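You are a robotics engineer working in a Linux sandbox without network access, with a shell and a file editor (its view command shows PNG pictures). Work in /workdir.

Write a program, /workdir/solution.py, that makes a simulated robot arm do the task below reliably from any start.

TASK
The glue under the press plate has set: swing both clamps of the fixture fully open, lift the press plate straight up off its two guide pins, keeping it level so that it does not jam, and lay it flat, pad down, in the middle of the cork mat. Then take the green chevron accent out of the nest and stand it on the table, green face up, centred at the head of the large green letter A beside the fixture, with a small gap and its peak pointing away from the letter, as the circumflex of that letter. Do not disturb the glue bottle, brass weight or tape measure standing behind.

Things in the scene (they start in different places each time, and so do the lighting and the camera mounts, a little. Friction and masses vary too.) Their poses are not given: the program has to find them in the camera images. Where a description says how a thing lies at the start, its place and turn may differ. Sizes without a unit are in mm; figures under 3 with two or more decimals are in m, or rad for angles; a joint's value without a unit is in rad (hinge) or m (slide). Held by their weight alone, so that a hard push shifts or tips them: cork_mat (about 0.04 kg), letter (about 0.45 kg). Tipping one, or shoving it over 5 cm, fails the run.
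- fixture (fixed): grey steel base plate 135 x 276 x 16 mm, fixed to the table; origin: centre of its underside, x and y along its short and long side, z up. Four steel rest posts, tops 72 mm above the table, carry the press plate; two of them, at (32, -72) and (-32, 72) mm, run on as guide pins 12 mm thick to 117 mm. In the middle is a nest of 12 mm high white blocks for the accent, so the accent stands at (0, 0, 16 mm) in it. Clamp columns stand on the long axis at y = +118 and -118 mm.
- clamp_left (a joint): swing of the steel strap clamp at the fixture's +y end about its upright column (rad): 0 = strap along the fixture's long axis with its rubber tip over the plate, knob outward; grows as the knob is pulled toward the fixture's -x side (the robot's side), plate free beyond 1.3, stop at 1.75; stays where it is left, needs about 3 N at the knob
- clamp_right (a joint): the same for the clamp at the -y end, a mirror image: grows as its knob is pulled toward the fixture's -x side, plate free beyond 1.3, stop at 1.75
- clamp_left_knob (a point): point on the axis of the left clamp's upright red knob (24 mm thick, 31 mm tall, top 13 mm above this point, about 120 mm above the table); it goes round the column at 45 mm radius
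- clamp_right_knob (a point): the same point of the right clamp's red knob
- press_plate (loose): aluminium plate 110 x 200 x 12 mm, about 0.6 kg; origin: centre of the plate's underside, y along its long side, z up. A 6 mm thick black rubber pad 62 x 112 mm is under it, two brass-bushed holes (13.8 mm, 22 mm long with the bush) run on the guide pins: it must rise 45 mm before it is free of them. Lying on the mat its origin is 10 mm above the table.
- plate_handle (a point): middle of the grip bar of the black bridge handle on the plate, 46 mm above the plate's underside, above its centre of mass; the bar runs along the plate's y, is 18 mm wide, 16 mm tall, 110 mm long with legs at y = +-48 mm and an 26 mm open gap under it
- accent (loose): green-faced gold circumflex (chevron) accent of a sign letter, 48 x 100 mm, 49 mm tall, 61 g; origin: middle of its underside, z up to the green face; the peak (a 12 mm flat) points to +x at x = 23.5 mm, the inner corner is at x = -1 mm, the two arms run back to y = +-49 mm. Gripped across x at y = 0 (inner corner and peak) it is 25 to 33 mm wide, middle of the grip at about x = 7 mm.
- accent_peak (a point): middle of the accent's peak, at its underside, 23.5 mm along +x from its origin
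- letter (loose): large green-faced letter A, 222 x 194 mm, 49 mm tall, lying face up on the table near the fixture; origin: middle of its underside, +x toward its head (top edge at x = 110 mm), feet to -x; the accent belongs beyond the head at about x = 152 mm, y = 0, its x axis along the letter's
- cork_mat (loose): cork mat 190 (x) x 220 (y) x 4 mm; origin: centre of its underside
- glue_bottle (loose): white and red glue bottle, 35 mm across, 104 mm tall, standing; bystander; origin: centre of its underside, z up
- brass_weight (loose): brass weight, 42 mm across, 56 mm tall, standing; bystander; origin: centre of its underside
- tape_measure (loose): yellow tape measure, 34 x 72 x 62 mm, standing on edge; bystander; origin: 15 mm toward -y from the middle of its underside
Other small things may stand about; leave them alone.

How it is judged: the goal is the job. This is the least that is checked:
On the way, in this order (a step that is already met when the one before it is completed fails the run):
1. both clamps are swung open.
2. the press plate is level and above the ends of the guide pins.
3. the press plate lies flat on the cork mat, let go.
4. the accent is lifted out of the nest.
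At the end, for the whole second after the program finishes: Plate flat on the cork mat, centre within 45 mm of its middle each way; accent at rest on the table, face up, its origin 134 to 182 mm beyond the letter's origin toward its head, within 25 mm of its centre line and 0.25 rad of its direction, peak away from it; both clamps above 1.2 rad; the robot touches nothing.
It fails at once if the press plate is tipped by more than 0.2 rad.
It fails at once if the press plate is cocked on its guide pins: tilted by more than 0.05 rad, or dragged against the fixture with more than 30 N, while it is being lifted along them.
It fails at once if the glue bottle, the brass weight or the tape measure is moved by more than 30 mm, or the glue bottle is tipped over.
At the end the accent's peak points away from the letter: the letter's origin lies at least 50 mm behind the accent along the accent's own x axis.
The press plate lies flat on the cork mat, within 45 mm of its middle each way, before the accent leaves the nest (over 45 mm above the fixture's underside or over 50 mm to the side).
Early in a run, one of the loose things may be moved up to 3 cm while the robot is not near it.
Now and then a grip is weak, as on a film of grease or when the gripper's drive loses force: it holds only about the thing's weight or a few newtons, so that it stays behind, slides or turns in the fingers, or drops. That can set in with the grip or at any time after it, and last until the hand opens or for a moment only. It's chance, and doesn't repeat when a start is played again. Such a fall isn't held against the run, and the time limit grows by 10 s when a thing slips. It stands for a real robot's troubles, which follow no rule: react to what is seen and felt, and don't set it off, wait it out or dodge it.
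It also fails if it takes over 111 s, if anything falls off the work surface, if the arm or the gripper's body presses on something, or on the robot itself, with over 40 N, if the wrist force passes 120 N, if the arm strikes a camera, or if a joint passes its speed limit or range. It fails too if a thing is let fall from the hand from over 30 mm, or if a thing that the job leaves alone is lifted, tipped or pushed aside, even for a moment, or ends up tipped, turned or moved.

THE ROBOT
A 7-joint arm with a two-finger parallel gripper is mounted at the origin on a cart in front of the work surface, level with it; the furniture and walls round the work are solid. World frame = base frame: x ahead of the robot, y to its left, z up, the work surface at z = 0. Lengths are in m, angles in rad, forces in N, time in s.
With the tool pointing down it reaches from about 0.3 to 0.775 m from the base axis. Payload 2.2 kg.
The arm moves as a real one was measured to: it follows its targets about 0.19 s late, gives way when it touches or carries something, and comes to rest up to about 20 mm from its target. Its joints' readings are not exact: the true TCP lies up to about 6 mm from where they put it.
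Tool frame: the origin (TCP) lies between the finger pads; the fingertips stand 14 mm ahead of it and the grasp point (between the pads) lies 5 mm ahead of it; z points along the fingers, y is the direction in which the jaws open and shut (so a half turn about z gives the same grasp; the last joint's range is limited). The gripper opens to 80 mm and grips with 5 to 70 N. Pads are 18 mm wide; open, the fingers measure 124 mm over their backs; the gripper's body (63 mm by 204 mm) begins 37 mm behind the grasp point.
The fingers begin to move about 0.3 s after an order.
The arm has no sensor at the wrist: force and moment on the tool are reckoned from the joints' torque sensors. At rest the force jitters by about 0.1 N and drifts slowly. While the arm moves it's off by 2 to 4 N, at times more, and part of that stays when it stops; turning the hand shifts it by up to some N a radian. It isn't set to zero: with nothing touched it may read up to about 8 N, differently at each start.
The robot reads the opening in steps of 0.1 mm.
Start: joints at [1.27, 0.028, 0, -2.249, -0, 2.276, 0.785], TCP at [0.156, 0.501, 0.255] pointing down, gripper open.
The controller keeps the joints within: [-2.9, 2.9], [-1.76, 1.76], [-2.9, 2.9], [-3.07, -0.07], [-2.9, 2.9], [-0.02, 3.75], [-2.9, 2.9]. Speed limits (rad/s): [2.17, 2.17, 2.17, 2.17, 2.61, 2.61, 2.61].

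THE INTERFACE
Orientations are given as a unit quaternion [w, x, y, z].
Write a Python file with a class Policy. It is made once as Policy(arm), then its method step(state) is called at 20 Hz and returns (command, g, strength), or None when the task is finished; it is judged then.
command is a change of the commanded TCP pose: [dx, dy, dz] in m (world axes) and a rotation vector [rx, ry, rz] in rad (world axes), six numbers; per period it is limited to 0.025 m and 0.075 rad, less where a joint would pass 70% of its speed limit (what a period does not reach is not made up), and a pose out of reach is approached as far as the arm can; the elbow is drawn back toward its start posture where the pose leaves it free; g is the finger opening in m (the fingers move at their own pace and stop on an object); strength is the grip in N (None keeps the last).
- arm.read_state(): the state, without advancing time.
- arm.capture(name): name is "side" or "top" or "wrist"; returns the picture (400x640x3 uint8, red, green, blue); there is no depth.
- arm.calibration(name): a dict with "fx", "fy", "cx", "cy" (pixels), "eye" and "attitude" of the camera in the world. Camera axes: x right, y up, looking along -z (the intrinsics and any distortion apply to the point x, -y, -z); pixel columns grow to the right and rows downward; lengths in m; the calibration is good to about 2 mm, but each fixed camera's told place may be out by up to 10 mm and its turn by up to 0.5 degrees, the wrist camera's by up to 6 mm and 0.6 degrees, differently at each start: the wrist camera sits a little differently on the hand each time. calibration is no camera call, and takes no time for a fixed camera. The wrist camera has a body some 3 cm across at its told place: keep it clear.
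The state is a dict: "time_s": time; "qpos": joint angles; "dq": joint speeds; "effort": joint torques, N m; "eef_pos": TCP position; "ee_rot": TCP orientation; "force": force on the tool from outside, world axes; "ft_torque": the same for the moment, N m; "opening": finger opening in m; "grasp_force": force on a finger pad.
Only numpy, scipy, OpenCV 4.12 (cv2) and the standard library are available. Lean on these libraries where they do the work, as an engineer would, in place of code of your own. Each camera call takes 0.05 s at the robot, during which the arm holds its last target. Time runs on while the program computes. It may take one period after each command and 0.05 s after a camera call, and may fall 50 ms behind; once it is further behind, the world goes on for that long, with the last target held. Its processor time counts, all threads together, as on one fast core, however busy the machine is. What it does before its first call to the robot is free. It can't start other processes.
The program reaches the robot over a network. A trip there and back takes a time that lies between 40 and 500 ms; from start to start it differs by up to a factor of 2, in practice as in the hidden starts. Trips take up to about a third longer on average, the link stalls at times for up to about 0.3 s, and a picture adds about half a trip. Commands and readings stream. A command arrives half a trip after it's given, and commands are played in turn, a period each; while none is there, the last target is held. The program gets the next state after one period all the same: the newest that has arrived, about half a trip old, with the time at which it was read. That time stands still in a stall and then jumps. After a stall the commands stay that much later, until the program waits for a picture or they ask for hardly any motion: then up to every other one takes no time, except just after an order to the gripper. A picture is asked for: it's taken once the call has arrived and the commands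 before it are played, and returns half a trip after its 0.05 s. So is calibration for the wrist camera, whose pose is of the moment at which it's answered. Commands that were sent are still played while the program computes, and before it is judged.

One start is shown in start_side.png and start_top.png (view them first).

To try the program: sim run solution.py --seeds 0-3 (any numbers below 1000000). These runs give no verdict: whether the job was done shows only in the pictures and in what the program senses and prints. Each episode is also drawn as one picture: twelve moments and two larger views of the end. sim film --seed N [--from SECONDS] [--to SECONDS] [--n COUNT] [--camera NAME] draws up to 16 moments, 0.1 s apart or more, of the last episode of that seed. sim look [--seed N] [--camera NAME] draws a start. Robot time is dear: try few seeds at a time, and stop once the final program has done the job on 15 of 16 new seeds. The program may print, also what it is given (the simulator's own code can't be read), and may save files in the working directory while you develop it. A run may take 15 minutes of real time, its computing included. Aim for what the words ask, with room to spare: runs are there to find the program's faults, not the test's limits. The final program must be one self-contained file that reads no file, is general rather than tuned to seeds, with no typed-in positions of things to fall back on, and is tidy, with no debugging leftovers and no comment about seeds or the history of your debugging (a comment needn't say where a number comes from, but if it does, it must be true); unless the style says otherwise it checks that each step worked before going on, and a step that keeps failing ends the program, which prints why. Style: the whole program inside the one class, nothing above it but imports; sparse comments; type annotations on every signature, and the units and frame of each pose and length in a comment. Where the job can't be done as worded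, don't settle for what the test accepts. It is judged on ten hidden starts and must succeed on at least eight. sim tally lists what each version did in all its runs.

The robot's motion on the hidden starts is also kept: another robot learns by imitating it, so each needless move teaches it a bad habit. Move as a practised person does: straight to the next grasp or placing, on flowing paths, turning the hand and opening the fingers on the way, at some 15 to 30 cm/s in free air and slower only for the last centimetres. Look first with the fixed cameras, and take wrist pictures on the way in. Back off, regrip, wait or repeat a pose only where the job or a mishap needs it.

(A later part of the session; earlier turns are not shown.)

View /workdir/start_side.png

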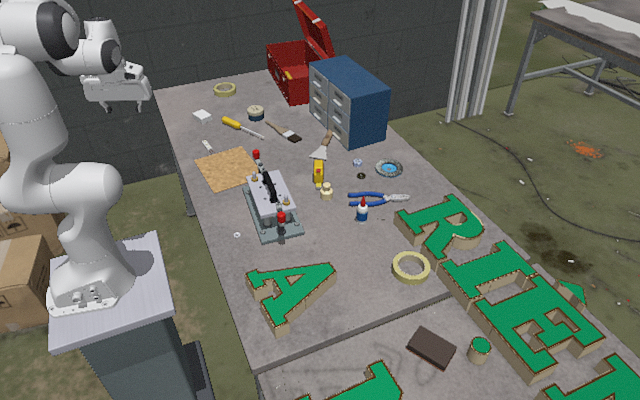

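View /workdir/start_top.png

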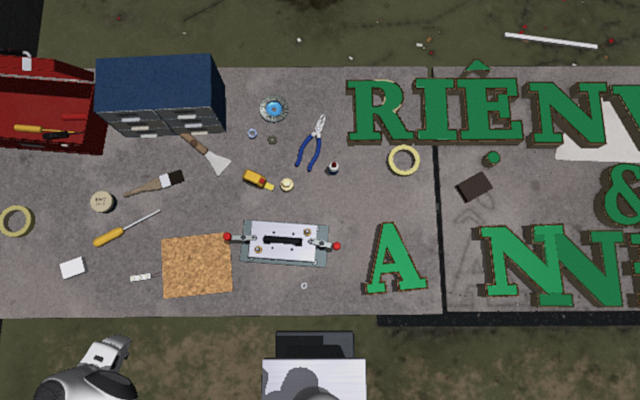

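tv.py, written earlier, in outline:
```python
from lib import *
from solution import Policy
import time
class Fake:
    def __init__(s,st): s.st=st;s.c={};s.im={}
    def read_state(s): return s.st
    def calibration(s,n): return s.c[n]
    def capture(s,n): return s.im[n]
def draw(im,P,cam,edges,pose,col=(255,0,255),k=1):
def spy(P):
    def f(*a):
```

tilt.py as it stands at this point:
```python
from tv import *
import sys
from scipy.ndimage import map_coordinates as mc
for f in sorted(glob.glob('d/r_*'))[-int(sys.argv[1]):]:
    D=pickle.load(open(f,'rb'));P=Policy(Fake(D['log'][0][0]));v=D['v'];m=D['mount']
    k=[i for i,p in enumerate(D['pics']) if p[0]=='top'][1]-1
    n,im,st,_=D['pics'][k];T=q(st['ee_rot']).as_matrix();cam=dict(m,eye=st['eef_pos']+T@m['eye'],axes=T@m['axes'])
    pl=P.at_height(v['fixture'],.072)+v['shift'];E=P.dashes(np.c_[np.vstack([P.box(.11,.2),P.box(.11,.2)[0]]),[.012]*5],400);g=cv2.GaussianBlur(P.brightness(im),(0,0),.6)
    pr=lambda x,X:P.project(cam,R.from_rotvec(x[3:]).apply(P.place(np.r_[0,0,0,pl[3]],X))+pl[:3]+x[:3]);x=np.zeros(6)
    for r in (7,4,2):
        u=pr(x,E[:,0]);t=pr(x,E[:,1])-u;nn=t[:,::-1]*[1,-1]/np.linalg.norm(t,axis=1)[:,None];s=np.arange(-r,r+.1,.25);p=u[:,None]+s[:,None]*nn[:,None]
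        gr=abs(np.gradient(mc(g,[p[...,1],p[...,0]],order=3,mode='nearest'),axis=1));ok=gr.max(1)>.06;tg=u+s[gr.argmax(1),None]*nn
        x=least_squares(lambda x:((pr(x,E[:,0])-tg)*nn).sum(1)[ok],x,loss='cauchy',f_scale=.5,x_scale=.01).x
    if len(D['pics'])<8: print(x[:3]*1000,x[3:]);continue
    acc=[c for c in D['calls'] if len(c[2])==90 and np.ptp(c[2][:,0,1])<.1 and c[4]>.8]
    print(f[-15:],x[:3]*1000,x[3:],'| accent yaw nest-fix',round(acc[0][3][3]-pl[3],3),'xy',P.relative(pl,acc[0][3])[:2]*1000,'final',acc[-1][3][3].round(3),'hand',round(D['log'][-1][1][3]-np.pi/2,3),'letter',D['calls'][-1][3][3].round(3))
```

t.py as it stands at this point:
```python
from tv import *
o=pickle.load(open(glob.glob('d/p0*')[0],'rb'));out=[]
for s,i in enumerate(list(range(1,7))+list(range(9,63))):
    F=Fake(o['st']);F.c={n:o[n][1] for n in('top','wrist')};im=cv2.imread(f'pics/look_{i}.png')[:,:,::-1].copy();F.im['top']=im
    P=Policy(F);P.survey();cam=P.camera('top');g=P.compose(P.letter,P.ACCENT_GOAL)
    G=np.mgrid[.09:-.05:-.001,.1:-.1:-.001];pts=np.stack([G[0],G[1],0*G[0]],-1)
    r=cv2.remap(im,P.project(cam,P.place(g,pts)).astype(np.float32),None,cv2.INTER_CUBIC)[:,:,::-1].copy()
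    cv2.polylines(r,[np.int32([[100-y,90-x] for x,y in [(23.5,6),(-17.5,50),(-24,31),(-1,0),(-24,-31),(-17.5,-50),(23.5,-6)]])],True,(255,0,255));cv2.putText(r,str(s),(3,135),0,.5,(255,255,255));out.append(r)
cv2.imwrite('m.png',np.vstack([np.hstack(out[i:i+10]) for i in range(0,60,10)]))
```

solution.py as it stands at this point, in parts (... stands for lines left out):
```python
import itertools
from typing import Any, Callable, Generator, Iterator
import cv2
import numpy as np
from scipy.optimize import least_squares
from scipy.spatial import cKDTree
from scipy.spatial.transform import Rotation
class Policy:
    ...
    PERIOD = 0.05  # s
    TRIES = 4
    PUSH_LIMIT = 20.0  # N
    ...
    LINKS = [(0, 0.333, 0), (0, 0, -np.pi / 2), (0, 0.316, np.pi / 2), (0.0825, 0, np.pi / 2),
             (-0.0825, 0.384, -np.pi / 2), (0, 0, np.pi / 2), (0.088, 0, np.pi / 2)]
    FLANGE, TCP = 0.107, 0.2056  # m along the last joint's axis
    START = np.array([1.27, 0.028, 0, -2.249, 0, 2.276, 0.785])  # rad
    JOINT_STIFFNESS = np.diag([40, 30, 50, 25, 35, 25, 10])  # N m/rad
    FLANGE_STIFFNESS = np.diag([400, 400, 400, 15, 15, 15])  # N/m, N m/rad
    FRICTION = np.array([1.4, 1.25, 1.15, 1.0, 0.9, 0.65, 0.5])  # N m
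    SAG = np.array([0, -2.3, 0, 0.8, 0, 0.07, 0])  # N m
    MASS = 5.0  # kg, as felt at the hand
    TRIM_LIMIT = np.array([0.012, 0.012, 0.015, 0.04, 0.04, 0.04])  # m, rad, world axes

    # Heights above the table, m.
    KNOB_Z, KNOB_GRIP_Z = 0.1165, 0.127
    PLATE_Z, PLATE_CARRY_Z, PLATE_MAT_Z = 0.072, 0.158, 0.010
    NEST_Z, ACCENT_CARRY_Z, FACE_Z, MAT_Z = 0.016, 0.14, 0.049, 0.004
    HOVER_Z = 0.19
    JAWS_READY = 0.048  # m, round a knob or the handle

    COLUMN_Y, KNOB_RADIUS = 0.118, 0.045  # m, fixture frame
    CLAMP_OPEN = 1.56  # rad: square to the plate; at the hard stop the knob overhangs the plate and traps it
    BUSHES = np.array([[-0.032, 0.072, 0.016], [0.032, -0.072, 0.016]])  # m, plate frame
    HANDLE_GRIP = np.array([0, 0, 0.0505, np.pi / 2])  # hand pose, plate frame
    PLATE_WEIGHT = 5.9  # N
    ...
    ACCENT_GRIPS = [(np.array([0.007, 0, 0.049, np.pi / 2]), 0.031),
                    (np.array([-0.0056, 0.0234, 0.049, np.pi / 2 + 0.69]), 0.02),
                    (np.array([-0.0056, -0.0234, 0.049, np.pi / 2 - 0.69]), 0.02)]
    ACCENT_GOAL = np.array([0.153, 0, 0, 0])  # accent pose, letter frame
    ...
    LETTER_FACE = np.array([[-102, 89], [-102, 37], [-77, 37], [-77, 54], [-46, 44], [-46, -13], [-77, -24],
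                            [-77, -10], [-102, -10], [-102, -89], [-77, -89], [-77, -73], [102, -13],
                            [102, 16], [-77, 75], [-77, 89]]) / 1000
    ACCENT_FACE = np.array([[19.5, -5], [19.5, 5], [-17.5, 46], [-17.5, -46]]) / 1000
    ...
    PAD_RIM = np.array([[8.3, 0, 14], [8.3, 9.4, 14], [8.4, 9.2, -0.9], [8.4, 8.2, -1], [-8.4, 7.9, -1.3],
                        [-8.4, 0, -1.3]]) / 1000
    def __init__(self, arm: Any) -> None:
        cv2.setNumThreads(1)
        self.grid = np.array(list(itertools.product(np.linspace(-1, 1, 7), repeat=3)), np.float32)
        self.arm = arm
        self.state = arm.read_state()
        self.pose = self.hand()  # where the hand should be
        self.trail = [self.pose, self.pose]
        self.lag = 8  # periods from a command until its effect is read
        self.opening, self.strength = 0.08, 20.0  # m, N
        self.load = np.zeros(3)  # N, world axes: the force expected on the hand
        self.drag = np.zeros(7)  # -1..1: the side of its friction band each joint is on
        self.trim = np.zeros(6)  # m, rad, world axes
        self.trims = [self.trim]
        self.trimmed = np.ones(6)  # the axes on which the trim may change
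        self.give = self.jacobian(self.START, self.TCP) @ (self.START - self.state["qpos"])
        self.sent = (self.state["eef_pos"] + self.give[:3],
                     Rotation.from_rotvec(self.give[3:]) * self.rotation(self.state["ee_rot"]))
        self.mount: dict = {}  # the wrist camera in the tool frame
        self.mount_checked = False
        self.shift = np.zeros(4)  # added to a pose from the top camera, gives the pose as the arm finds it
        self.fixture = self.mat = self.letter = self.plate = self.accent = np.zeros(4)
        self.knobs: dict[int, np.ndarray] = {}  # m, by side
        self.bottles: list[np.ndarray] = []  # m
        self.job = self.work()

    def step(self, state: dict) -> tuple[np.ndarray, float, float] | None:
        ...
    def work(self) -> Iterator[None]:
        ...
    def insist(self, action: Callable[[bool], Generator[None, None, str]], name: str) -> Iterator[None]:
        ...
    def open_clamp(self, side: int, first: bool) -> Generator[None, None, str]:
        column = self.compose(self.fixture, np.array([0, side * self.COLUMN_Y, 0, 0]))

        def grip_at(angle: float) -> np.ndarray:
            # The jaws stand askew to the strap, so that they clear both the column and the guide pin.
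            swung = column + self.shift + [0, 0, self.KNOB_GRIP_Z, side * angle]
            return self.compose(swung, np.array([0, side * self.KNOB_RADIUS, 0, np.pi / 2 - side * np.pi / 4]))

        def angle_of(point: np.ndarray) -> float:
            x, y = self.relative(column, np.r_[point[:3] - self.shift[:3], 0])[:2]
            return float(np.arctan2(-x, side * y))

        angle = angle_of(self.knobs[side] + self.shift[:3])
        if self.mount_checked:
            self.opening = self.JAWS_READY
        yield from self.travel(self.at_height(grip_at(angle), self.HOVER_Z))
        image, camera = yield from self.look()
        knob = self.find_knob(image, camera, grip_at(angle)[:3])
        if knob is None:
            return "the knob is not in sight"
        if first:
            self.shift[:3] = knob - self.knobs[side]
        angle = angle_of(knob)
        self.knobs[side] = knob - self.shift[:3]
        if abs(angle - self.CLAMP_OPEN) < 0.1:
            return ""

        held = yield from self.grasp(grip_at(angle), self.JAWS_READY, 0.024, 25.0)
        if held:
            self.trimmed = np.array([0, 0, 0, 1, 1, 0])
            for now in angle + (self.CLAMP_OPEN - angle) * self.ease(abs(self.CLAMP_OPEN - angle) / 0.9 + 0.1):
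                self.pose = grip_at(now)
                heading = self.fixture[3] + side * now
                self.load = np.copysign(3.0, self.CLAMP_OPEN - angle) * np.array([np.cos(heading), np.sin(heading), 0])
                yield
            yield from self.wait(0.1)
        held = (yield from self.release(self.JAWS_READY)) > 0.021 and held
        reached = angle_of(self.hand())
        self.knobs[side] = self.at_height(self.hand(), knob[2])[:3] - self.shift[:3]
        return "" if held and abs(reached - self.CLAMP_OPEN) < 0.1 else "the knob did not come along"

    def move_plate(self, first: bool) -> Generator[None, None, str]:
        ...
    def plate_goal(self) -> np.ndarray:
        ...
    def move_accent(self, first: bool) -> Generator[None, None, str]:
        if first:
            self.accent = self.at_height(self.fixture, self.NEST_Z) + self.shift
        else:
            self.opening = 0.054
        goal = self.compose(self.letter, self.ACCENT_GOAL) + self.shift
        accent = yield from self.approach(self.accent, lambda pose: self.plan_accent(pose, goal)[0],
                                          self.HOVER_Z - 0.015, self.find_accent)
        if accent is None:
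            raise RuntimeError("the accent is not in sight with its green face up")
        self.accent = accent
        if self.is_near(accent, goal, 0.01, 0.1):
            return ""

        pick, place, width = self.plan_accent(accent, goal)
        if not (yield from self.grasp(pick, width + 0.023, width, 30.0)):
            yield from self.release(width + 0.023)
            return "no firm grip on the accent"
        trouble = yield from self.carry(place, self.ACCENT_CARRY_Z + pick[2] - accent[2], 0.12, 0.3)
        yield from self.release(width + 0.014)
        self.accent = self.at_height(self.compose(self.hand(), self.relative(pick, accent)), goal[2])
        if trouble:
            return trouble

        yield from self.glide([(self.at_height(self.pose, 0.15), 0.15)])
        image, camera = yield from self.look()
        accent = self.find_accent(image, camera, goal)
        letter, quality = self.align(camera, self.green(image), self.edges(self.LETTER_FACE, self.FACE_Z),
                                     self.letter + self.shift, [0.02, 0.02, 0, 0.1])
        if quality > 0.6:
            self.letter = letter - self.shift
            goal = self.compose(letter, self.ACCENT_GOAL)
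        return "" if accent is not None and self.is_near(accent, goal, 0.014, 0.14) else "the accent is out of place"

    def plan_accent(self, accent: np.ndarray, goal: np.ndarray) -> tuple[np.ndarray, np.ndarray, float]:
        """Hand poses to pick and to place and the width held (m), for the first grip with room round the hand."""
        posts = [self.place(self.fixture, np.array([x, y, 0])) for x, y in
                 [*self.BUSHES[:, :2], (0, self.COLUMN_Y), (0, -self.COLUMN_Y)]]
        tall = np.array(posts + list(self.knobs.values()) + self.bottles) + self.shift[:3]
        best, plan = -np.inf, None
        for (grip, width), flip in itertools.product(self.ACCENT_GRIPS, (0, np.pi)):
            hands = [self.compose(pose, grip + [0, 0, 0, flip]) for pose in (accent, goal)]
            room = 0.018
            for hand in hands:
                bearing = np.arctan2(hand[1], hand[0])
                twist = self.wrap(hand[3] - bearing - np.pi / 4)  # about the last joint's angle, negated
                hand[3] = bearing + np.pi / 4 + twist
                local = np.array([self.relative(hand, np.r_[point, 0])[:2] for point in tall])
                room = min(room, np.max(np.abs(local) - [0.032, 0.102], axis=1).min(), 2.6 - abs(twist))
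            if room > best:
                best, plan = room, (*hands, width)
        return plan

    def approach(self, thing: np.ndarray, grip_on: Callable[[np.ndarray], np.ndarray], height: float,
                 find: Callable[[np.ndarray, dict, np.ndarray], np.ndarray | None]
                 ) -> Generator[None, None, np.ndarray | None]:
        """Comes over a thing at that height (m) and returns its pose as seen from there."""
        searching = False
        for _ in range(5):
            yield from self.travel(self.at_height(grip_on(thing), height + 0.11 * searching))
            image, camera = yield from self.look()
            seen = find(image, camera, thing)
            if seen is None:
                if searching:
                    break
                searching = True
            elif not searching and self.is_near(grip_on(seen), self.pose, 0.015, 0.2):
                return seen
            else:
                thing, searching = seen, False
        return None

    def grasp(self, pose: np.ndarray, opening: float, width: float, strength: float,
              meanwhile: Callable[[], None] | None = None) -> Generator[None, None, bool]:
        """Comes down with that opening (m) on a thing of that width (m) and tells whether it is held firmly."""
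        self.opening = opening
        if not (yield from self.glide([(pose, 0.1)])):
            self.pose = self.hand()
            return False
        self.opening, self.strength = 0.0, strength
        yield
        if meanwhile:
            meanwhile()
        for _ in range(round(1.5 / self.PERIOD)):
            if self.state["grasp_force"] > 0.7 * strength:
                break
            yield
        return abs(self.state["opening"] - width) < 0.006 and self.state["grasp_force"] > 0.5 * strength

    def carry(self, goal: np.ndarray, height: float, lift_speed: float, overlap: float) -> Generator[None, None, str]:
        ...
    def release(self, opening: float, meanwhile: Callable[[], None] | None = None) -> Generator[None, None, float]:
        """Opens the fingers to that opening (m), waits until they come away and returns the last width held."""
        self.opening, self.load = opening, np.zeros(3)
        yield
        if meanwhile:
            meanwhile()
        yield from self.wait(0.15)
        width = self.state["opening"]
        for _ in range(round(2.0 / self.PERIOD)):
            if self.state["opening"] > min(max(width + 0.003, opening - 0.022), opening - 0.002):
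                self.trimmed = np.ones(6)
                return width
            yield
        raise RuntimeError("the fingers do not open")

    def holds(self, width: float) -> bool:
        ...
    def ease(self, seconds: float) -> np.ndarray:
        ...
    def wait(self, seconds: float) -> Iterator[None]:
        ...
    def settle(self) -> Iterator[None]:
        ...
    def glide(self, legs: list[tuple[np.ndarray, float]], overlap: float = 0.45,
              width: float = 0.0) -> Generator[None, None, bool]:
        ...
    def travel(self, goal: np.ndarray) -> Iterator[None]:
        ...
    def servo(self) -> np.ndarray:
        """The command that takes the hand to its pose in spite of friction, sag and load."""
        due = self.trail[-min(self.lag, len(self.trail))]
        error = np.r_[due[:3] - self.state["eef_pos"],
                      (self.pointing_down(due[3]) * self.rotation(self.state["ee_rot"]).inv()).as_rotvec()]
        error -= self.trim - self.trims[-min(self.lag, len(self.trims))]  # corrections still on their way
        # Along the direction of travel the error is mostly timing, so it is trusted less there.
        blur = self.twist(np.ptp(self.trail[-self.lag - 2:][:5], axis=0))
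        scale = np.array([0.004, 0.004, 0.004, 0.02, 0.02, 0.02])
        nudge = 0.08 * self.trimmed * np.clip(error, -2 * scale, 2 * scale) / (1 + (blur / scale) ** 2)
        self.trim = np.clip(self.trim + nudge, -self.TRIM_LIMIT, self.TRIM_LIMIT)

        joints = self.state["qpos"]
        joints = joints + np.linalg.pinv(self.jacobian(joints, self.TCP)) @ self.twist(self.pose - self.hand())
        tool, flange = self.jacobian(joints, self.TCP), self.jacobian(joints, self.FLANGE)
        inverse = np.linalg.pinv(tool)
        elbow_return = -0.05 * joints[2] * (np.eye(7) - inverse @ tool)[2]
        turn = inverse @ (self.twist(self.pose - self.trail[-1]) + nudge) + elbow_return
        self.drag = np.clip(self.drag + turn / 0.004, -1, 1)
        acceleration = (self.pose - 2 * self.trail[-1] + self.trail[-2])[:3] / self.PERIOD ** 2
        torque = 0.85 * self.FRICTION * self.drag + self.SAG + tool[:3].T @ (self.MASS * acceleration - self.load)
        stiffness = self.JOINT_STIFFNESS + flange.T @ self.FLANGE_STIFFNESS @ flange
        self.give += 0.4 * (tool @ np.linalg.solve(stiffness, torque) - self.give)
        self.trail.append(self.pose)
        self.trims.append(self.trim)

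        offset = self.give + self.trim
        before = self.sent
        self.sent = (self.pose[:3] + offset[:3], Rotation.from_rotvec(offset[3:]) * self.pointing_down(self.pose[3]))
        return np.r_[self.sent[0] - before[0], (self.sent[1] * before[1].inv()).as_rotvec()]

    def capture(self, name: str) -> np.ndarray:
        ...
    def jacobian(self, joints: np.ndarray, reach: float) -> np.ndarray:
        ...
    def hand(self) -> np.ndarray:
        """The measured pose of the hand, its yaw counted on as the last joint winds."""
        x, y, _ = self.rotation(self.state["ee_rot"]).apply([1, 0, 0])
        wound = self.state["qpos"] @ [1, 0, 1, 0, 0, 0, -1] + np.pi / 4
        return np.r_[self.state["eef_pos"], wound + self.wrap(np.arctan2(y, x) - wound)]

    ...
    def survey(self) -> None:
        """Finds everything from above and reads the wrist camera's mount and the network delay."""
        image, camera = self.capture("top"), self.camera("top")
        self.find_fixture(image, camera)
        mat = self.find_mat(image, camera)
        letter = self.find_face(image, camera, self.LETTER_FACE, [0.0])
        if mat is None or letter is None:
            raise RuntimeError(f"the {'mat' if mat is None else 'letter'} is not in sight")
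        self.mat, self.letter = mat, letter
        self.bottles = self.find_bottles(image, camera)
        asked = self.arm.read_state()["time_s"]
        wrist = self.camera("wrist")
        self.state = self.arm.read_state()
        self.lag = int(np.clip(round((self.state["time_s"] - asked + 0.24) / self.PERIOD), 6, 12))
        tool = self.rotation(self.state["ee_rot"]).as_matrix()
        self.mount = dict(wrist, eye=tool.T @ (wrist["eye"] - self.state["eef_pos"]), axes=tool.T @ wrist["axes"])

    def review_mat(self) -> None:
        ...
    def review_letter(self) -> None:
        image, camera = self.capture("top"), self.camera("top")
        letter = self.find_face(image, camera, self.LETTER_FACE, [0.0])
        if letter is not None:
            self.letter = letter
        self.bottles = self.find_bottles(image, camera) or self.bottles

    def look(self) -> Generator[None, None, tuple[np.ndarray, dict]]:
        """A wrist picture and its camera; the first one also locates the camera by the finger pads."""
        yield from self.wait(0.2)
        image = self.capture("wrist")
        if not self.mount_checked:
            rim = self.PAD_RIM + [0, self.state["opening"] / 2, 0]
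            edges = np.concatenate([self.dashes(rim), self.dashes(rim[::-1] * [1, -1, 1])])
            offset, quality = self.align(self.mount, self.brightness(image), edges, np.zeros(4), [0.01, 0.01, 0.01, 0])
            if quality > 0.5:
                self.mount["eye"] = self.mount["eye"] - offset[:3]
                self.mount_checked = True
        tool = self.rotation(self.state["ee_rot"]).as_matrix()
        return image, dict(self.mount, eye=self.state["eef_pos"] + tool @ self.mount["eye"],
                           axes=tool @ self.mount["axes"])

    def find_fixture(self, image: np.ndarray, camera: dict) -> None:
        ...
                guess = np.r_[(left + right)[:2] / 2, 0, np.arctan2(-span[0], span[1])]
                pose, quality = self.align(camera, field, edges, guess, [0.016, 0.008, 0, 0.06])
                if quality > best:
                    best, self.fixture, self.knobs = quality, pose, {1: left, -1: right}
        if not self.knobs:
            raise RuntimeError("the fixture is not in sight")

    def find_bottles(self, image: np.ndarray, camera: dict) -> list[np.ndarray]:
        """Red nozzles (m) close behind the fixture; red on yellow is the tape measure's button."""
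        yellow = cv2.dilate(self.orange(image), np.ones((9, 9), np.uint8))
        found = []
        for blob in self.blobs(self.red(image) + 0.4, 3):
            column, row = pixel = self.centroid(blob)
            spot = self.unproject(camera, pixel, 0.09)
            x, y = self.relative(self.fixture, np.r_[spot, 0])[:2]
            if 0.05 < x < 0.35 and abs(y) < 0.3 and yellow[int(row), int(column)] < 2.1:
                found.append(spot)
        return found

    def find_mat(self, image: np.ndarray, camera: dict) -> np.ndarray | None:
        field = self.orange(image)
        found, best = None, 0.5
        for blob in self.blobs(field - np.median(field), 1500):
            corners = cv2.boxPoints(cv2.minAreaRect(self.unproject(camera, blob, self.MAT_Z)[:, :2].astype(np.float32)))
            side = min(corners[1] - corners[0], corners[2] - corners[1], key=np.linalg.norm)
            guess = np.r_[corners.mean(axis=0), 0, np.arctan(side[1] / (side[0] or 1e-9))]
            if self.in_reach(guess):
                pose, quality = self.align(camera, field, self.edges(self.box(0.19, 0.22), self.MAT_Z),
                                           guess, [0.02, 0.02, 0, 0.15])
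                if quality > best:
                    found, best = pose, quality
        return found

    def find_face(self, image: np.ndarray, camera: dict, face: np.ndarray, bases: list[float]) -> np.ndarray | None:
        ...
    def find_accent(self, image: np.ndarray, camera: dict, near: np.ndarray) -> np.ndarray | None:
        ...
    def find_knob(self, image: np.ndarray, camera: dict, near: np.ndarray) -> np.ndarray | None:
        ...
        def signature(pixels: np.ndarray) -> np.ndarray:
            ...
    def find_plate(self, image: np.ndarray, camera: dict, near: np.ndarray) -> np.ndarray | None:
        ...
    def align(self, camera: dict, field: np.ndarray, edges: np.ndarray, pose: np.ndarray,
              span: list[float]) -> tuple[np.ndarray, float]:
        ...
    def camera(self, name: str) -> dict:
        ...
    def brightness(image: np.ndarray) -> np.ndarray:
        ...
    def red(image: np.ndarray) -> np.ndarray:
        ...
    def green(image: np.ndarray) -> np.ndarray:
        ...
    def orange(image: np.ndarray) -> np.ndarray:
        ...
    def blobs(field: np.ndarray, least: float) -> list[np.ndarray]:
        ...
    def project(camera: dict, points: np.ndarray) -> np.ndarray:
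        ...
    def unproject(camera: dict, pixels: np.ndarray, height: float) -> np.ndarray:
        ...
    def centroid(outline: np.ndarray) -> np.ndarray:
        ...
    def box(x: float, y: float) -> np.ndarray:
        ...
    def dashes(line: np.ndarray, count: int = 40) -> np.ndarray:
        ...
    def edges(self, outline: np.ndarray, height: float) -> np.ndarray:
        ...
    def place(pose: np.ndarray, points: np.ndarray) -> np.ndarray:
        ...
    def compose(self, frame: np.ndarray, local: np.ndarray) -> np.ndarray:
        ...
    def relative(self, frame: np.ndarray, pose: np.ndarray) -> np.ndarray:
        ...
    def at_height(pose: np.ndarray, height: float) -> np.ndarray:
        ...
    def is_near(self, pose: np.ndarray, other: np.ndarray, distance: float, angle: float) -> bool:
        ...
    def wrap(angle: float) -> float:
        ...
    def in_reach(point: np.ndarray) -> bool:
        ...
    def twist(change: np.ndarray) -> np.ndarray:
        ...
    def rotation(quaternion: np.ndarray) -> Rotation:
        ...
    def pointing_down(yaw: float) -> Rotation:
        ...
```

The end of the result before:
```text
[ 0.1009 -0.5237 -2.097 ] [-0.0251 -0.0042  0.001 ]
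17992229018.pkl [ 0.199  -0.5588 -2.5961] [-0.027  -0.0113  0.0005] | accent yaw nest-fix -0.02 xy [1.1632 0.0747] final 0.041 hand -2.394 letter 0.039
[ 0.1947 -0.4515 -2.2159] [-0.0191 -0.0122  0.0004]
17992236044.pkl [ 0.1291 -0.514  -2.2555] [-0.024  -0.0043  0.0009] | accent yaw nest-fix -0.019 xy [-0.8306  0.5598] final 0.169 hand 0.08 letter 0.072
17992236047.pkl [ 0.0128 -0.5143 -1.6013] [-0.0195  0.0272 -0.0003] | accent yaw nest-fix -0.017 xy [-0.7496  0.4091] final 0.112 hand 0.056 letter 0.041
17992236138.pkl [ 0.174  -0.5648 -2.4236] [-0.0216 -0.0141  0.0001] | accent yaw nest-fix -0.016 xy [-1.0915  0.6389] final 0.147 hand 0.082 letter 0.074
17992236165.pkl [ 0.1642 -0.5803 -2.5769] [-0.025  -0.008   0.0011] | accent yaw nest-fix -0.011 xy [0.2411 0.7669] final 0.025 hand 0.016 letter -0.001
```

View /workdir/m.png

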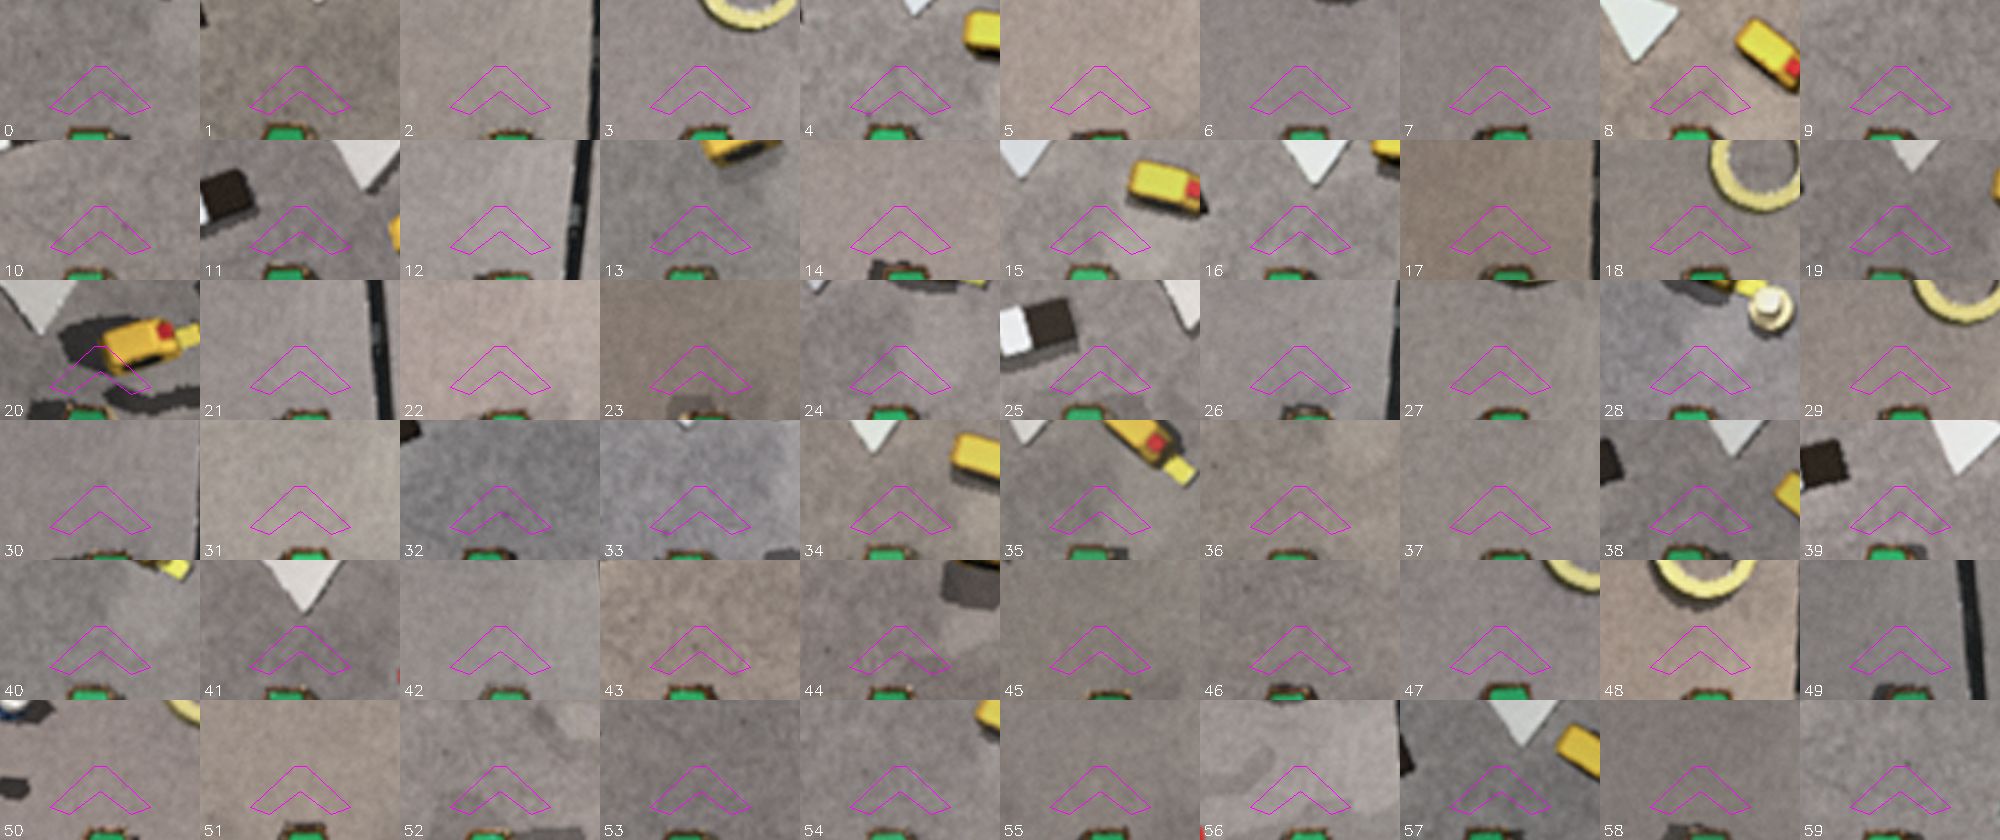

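```bash
cd /workdir; python3 - <<'E'
exec(open('ed.py').read())
rep("    MASS =","""    # The true hand is turned this much from its reading, as measured with the wrist camera:
    SKEW = np.array([0.023, 0.006, -0.04])  # rad, about the outward, sideways and upward axes
    MASS =""")
between("        self.give = self.jacobian(self.START","        self.mount:",'''        self.give = self.jacobian(self.START, self.TCP) @ (self.START - self.state["qpos"])  # m, rad, world axes
        self.sent = (self.state["eef_pos"] + self.give[:3],
                     Rotation.from_rotvec(self.give[3:]) * self.rotation(self.state["ee_rot"]))
        self.give[3:5] += self.skew(self.pose).as_rotvec()[:2]
''')
rep('''(self.pointing_down(due[3]) * self.rotation(self.state["ee_rot"]).inv())''','''(self.pointing_down(due[3]) * self.attitude().inv())''')
rep('''        self.sent = (self.pose[:3] + offset[:3], Rotation.from_rotvec(offset[3:]) * self.pointing_down(self.pose[3]))
''','''        self.sent = (self.pose[:3] + offset[:3],
                     self.skew(self.pose).inv() * Rotation.from_rotvec(offset[3:]) * self.pointing_down(self.pose[3]))
''')
rep('''self.rotation(self.state["ee_rot"]).apply([1, 0, 0])''','''self.attitude().apply([1, 0, 0])''')
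rep("    def hand(",'''    def skew(self, position: np.ndarray) -> Rotation:
        return Rotation.from_rotvec(self.place(np.array([0, 0, 0, np.arctan2(position[1], position[0])]), self.SKEW))

    def attitude(self) -> Rotation:
        return self.skew(self.state["eef_pos"]) * self.rotation(self.state["ee_rot"])

    def hand(''')
rep('''        tool = self.rotation(self.state["ee_rot"]).as_matrix()
        return image''','''        tool = self.attitude().as_matrix()
        return image''')
rep('''        yield
        if meanwhile:
            meanwhile()
        yield from self.wait(0.15)
        width = self.state["opening"]
''','''        yield from self.wait(0.2)
        width = self.state["opening"]
        if meanwhile:
            meanwhile()
''')
between("    ACCENT_GOAL","\n\n    # Green",'''    ACCENT_RIM = np.array([[23.5, 6], [-17.5, 50], [-24.5, 31], [-24.5, -31], [-17.5, -50], [23.5, -6]]) / 1000  # m
    # Accent poses in the letter's frame; the later ones serve if the tape measure is in the way.
    ACCENT_SITES = np.array([[0.152, 0, 0, 0], [0.144, 0, 0, 0], [0.143, 0.008, 0, 0], [0.143, -0.008, 0, 0],
                             [0.141, 0.016, 0, 0], [0.141, -0.016, 0, 0]])''')
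rep("        self.bottles: list[np.ndarray] = []  # m\n","        self.bottles: list[np.ndarray] = []  # m\n        self.tapes: list[np.ndarray] = []  # footprints, m\n")
rep("        goal = self.compose(self.letter, self.ACCENT_GOAL) + self.shift\n",'''        rim = self.edges(self.ACCENT_RIM, 0)[:, 0]
        site = max(self.ACCENT_SITES, key=lambda site: self.room_by_tape(self.compose(self.letter, site), rim))
        goal = self.compose(self.letter, site) + self.shift
''')
rep("goal = self.compose(letter, self.ACCENT_GOAL)","goal = self.compose(letter, site)")
between("    def plan_accent","    def approach",'''    def plan_accent(self, accent: np.ndarray, goal: np.ndarray) -> tuple[np.ndarray, np.ndarray, float]:
        """Hand poses to pick and to place and the width held (m), for the first grip with room round the hand."""
        posts = np.vstack([self.BUSHES, [0, self.COLUMN_Y, 0], [0, -self.COLUMN_Y, 0]])
        tall = np.vstack([self.place(self.fixture, posts), *self.knobs.values(), *self.bottles]) + self.shift[:3]
        best, plan = -np.inf, None
        for (grip, width), flip in itertools.product(self.ACCENT_GRIPS, (0, np.pi)):
            pick, place = (self.compose(pose, grip + [0, 0, 0, flip]) for pose in (accent, goal))
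            fingers = self.edges(self.box(0.022, width + 0.05), 0)[:, 0]
            room = self.room_by_tape(place - self.shift, fingers)
            for hand in (pick, place):
                midway = np.arctan2(hand[1], hand[0]) + np.pi / 4  # the yaw with the last joint mid-range
                hand[3] = midway + self.wrap(hand[3] - midway)
                local = self.place(np.array([0, 0, 0, -hand[3]]), tall - hand[:3])
                from_body = np.max(np.abs(local[:, :2]) - self.BODY, axis=1).min()
                room = min(room, from_body - 0.006, 2.6 - abs(hand[3] - midway))
            if room > best:
                best, plan = room, (pick, place, width)
        return plan

    def room_by_tape(self, pose: np.ndarray, rim: np.ndarray) -> float:
        """The gap (m, counted up to what is enough) from the tape measure to a rim (m) at a top-camera pose."""
        return min([self.ROOM] + [-cv2.pointPolygonTest(tape, (x, y), True)
                                  for tape in self.tapes for x, y, _ in self.place(pose, rim)])

''')
rep("    JAWS_READY","    BODY, ROOM = np.array([0.032, 0.102]), 0.012  # m: the gripper's half size along tool x and y; a safe gap\n    JAWS_READY")
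rep("        self.bottles = self.find_bottles(image, camera)\n","        self.find_bystanders(image, camera)\n")
rep("        self.bottles = self.find_bottles(image, camera) or self.bottles\n","        self.find_bystanders(image, camera)\n")
between("    def find_bottles","    def find_mat",'''    def find_bystanders(self, image: np.ndarray, camera: dict) -> None:
        """Finds the bottle by its red nozzle and the tape measure by its yellow case; hidden ones stay as they were."""
        bottles, tapes = [], []
        field = self.orange(image)
        for blob in self.blobs(field - 1.1, 120):
            pixels = cv2.convexHull(blob)[:, 0]
            foot, top = (self.unproject(camera, pixels, z)[:, :2].astype(np.float32) for z in (0.0, 0.05))
            area, footprint = cv2.intersectConvexConvex(foot * 1000, top * 1000)
            if 1000 < area < 5000 and self.is_behind(foot.mean(axis=0)):
                tapes.append(footprint / 1000)
        yellow = cv2.dilate(field, np.ones((9, 9), np.uint8))
        for blob in self.blobs(self.red(image) + 0.4, 3):
            column, row = pixel = self.centroid(blob)
            nozzle = self.unproject(camera, pixel, 0.09)
            if self.is_behind(nozzle) and yellow[int(row), int(column)] < 2.1:
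                bottles.append(nozzle)
        self.bottles, self.tapes = bottles or self.bottles, tapes or self.tapes

    def is_behind(self, point: np.ndarray) -> bool:
        x, y = self.relative(self.fixture, np.r_[point[:2], 0, 0])[:2]
        return 0.04 < x < 0.35 and abs(y) < 0.38

''')
save()
E
cat > t.py <<'E'
from tv import *
o=pickle.load(open(glob.glob('d/p0*')[0],'rb'));out=[]
for s,i in enumerate(list(range(1,7))+list(range(9,63))):
    F=Fake(o['st']);F.c={n:o[n][1] for n in('top','wrist')};im=cv2.imread(f'pics/look_{i}.png')[:,:,::-1].copy();F.im['top']=im
    P=Policy(F);P.survey();cam=P.camera('top');rim=P.edges(P.ACCENT_RIM,0)[:,0]
    P.knobs={k:P.place(P.fixture,np.array([-.045,k*.118,.1])) for k in (1,-1)};t=time.process_time()
    site=max(P.ACCENT_SITES,key=lambda site:P.room_by_tape(P.compose(P.letter,site),rim));g=P.compose(P.letter,site);pick,place,w=P.plan_accent(P.fixture,g);t=time.process_time()-t
    if site[0]<.15 or w<.03 or len(P.tapes)!=1 or len(P.bottles)!=1 or abs(pick[3]-1.57)>.5: print(s,len(P.tapes),len(P.bottles),site,P.relative(P.fixture,pick),P.room_by_tape(g,rim),round(t,3))
    G=np.mgrid[.12:-.05:-.001,.1:-.2:-.001];pts=np.stack([G[0],G[1],0*G[0]],-1)
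    r=cv2.remap(im,P.project(cam,P.place(g,pts)).astype(np.float32),None,cv2.INTER_CUBIC)[:,:,::-1].copy()
    for poly in [P.ACCENT_RIM]+[[P.relative(g,np.r_[p[0],0,0])[:2] for p in T] for T in P.tapes]: cv2.polylines(r,[np.int32([[100-y*1000,120-x*1000] for x,y in poly])],True,(255,0,255))
    cv2.putText(r,str(s),(3,135),0,.5,(255,255,255))
    if g[1]>0:out.append(r)
cv2.imwrite('m.png',np.vstack([np.hstack(out[i:i+6]) for i in range(0,len(out)-5,6)]))
E
python3 t.py
```

View /workdir/m.png

```text
8 1 1 [0.152 0.    0.    0.   ] [-0.0056  0.0234  0.049   2.2608] 0.012 0.01
15 1 1 [0.152 0.    0.    0.   ] [-0.0056  0.0234  0.049   2.2608] 0.012 0.01
19 1 1 [0.152 0.    0.    0.   ] [-0.0056  0.0234  0.049   2.2608] 0.012 0.01
20 1 1 [0.141 0.016 0.    0.   ] [0.007  0.     0.049  1.5708] 0.007025699104489249 0.01
```

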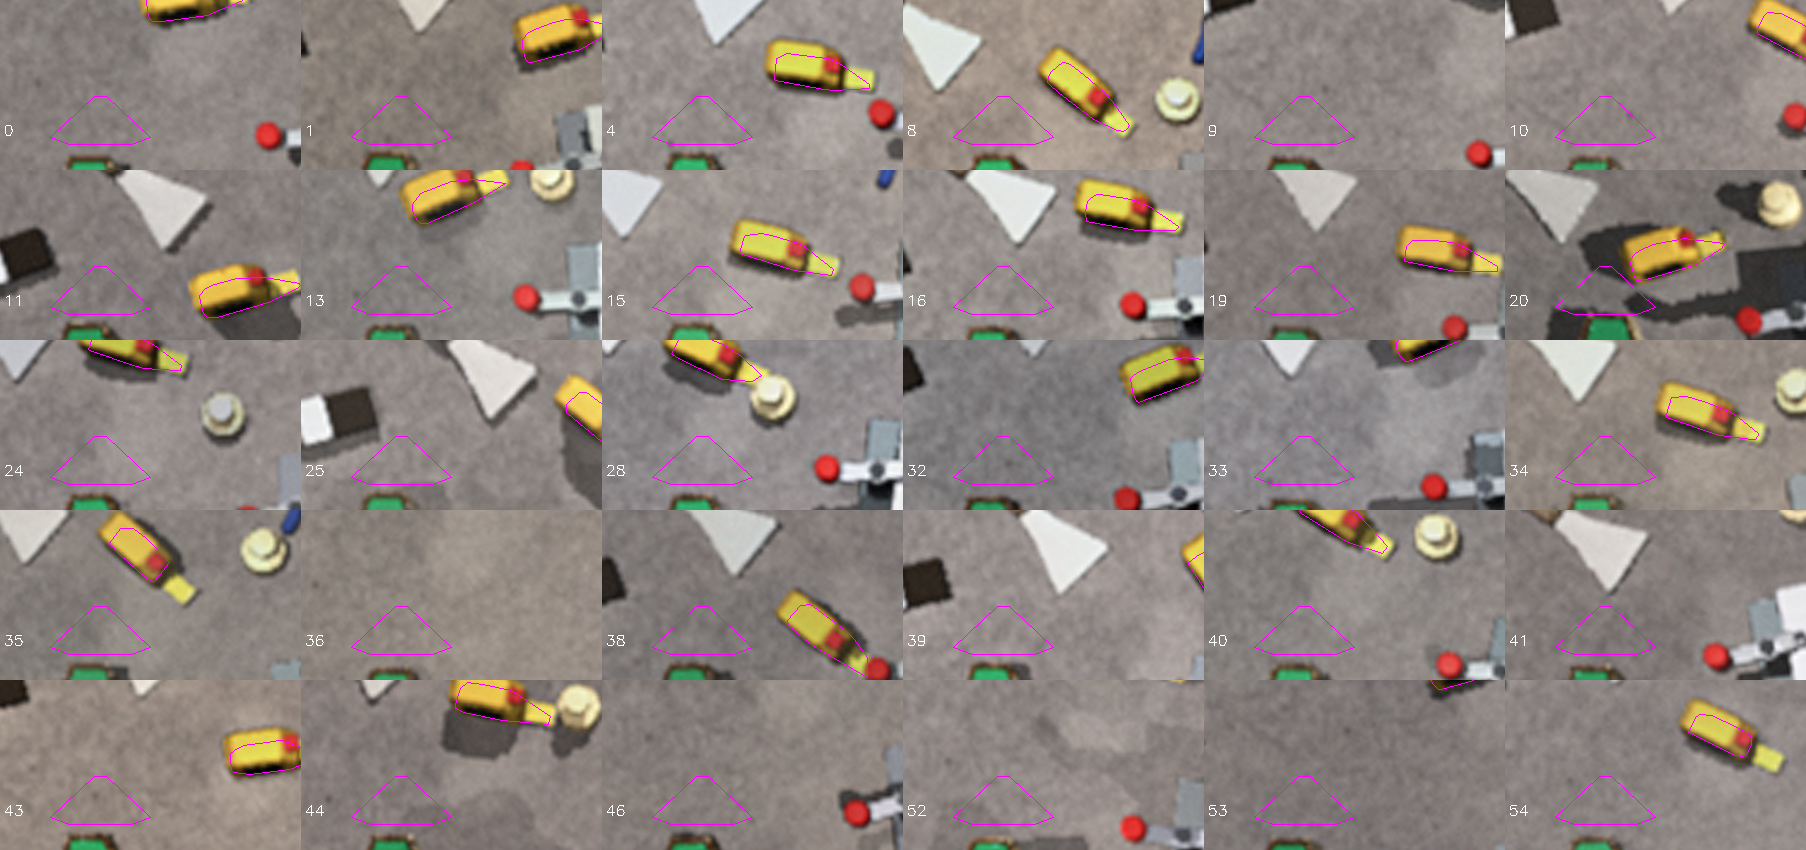

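```bash
cd /workdir; for s in 20 15 50 18; do sim run dev.py --seeds $s; done; python3 audit.py 4; python3 tilt.py 4; sim tally | tail -4
```

```text
seed 20: ran (34.58 s)
  peaks (forces smoothed over 0.04 s; joint_speed as a share of its limit): {'wrist_N': 10.43, 'joint_speed': 0.47}
  printed:
    Done.
    /workdir/d/r_17992239316.pkl lag 7 shift [ 0.0075  0.0083  0.0019 -0.0029] mount [ 0.0754 -0.0152 -0.0734]
seed 20 drawn, picture: /workdir/pics/film_11_20.png
1 run
seed 15: ran (39.89 s)
  peaks (forces smoothed over 0.04 s; joint_speed as a share of its limit): {'wrist_N': 16.4, 'joint_speed': 0.46}
  printed:
    10.3 s, opening the right clamp: the knob is not in sight
    20.6 s, laying the press plate on the mat: it caught on something
    Done.
    /workdir/d/r_17992241388.pkl lag 8 shift [ 0.0067 -0.0063  0.0036 -0.002 ] mount [ 0.0744 -0.0096 -0.0721]
seed 15 drawn, picture: /workdir/pics/film_12_15.png
1 run
seed 50: ran (34.3 s)
  peaks (forces smoothed over 0.04 s; joint_speed as a share of its limit): {'wrist_N': 12.4, 'joint_speed': 0.47}
  printed:
    Done.
    /workdir/d/r_17992242939.pkl lag 8 shift [0.0177 0.0097 0.0017 0.0097] mount [ 0.0761 -0.0177 -0.0753]
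seed 50 drawn, picture: /workdir/pics/film_13_50.png
1 run
seed 18: ran (35.01 s)
  peaks (forces smoothed over 0.04 s; joint_speed as a share of its limit): {'wrist_N': 24.52, 'joint_speed': 0.49}
  printed:
    Done.
    /workdir/d/r_17992244166.pkl lag 9 shift [ 0.0055 -0.0036  0.0014  0.0022] mount [ 0.0791 -0.0157 -0.0713]
seed 18 drawn, picture: /workdir/pics/film_14_18.png
1 run
17992239316.pkl [(1, 1.62), (-1, 1.51)] [(5.2, 23.5, 2.0), (11.3, 23.5, 2.2), (17.3, 17.7, 0.8), (27.5, 29.7, 0.4)] 
     tilt 0.027 xy 2.3 Fxy 3.8 Fz -8.6 accent [140.  19.   0.  47.] q 0.90 0.85 minq [0.98, 0.85, 0.88, 0.98, 0.91, 0.9]
17992241388.pkl [(-1, 1.71), (1, 1.64)] [(5.5, 23.5, 1.2), (12.2, 22.6, 4.1), (18.2, 17.7, 2.7), (23.3, 17.0, 1.6), (32.5, 20.3, 0.3)] 
     tilt 0.032 xy 8.9 Fxy 5.1 Fz -15.1 accent [151.  -1.   0. -27.] q 0.90 0.56 minq [0.97, 0.88, 0.59, 0.6, 0.97, 0.9, 0.9]
17992242939.pkl [(1, 1.54), (-1, 1.64)] [(4.8, 23.5, 1.8), (11.0, 23.5, 1.0), (17.0, 17.7, 1.8), (26.9, 29.7, 1.7)] 
     tilt 0.029 xy 2.0 Fxy 4.5 Fz -5.8 accent [154.   1.   0.  47.] q 0.90 0.98 minq [0.99, 0.92, 0.77, 0.99, 0.91, 0.98]
17992244166.pkl [(-1, 1.62), (1, 1.57)] [(5.3, 23.5, 1.8), (11.5, 23.5, 0.9), (17.3, 17.7, 2.7), (17.4, 17.7, 3.5), (26.8, 29.8, 0.9)] 
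     tilt 0.027 xy 1.4 Fxy 4.0 Fz -8.9 accent [160.   9.   0.  13.] q 0.84 0.94 minq [0.99, 0.97, 0.45, 0.99, 0.9, 0.94]
17992239316.pkl [ 0.7687 -2.9383 -0.9649] [-0.0286 -0.0076  0.0386] | accent yaw nest-fix -0.019 xy [ 0.9583 -0.4332] final -0.083 hand -0.12 letter -0.13
17992241388.pkl [ 0.1101 -3.0669 -2.6025] [-0.0323 -0.0002  0.0356] | accent yaw nest-fix -0.017 xy [ 1.84   -0.3073] final -0.076 hand 0.622 letter -0.049
17992242939.pkl [ 1.1074 -2.647  -0.4567] [-0.0213 -0.0104  0.0376] | accent yaw nest-fix -0.018 xy [-0.0256 -1.1346] final 0.132 hand 0.101 letter 0.086
17992244166.pkl [ 1.1867 -2.4555 -0.5508] [-0.0202 -0.0188  0.0384] | accent yaw nest-fix -0.021 xy [ 0.4272 -0.9818] final 0.031 hand 0.041 letter 0.018
version 5, dev_stop.py: 1 runs, on seeds 5; peak wrist force 29 N, highest fall 9 mm, largest shift of a thing to be left alone 0 mm
version 6, dev.py: 4 runs, on seeds 0-3; peak wrist force 11 N, highest fall 0 mm, largest shift of a thing to be left alone 0 mm
version 7, dev.py: 4 runs, on seeds 15,18,20,50; peak wrist force 24 N, highest fall 17 mm, largest shift of a thing to be left alone 0 mm
The program as it stands hasn't run.
```

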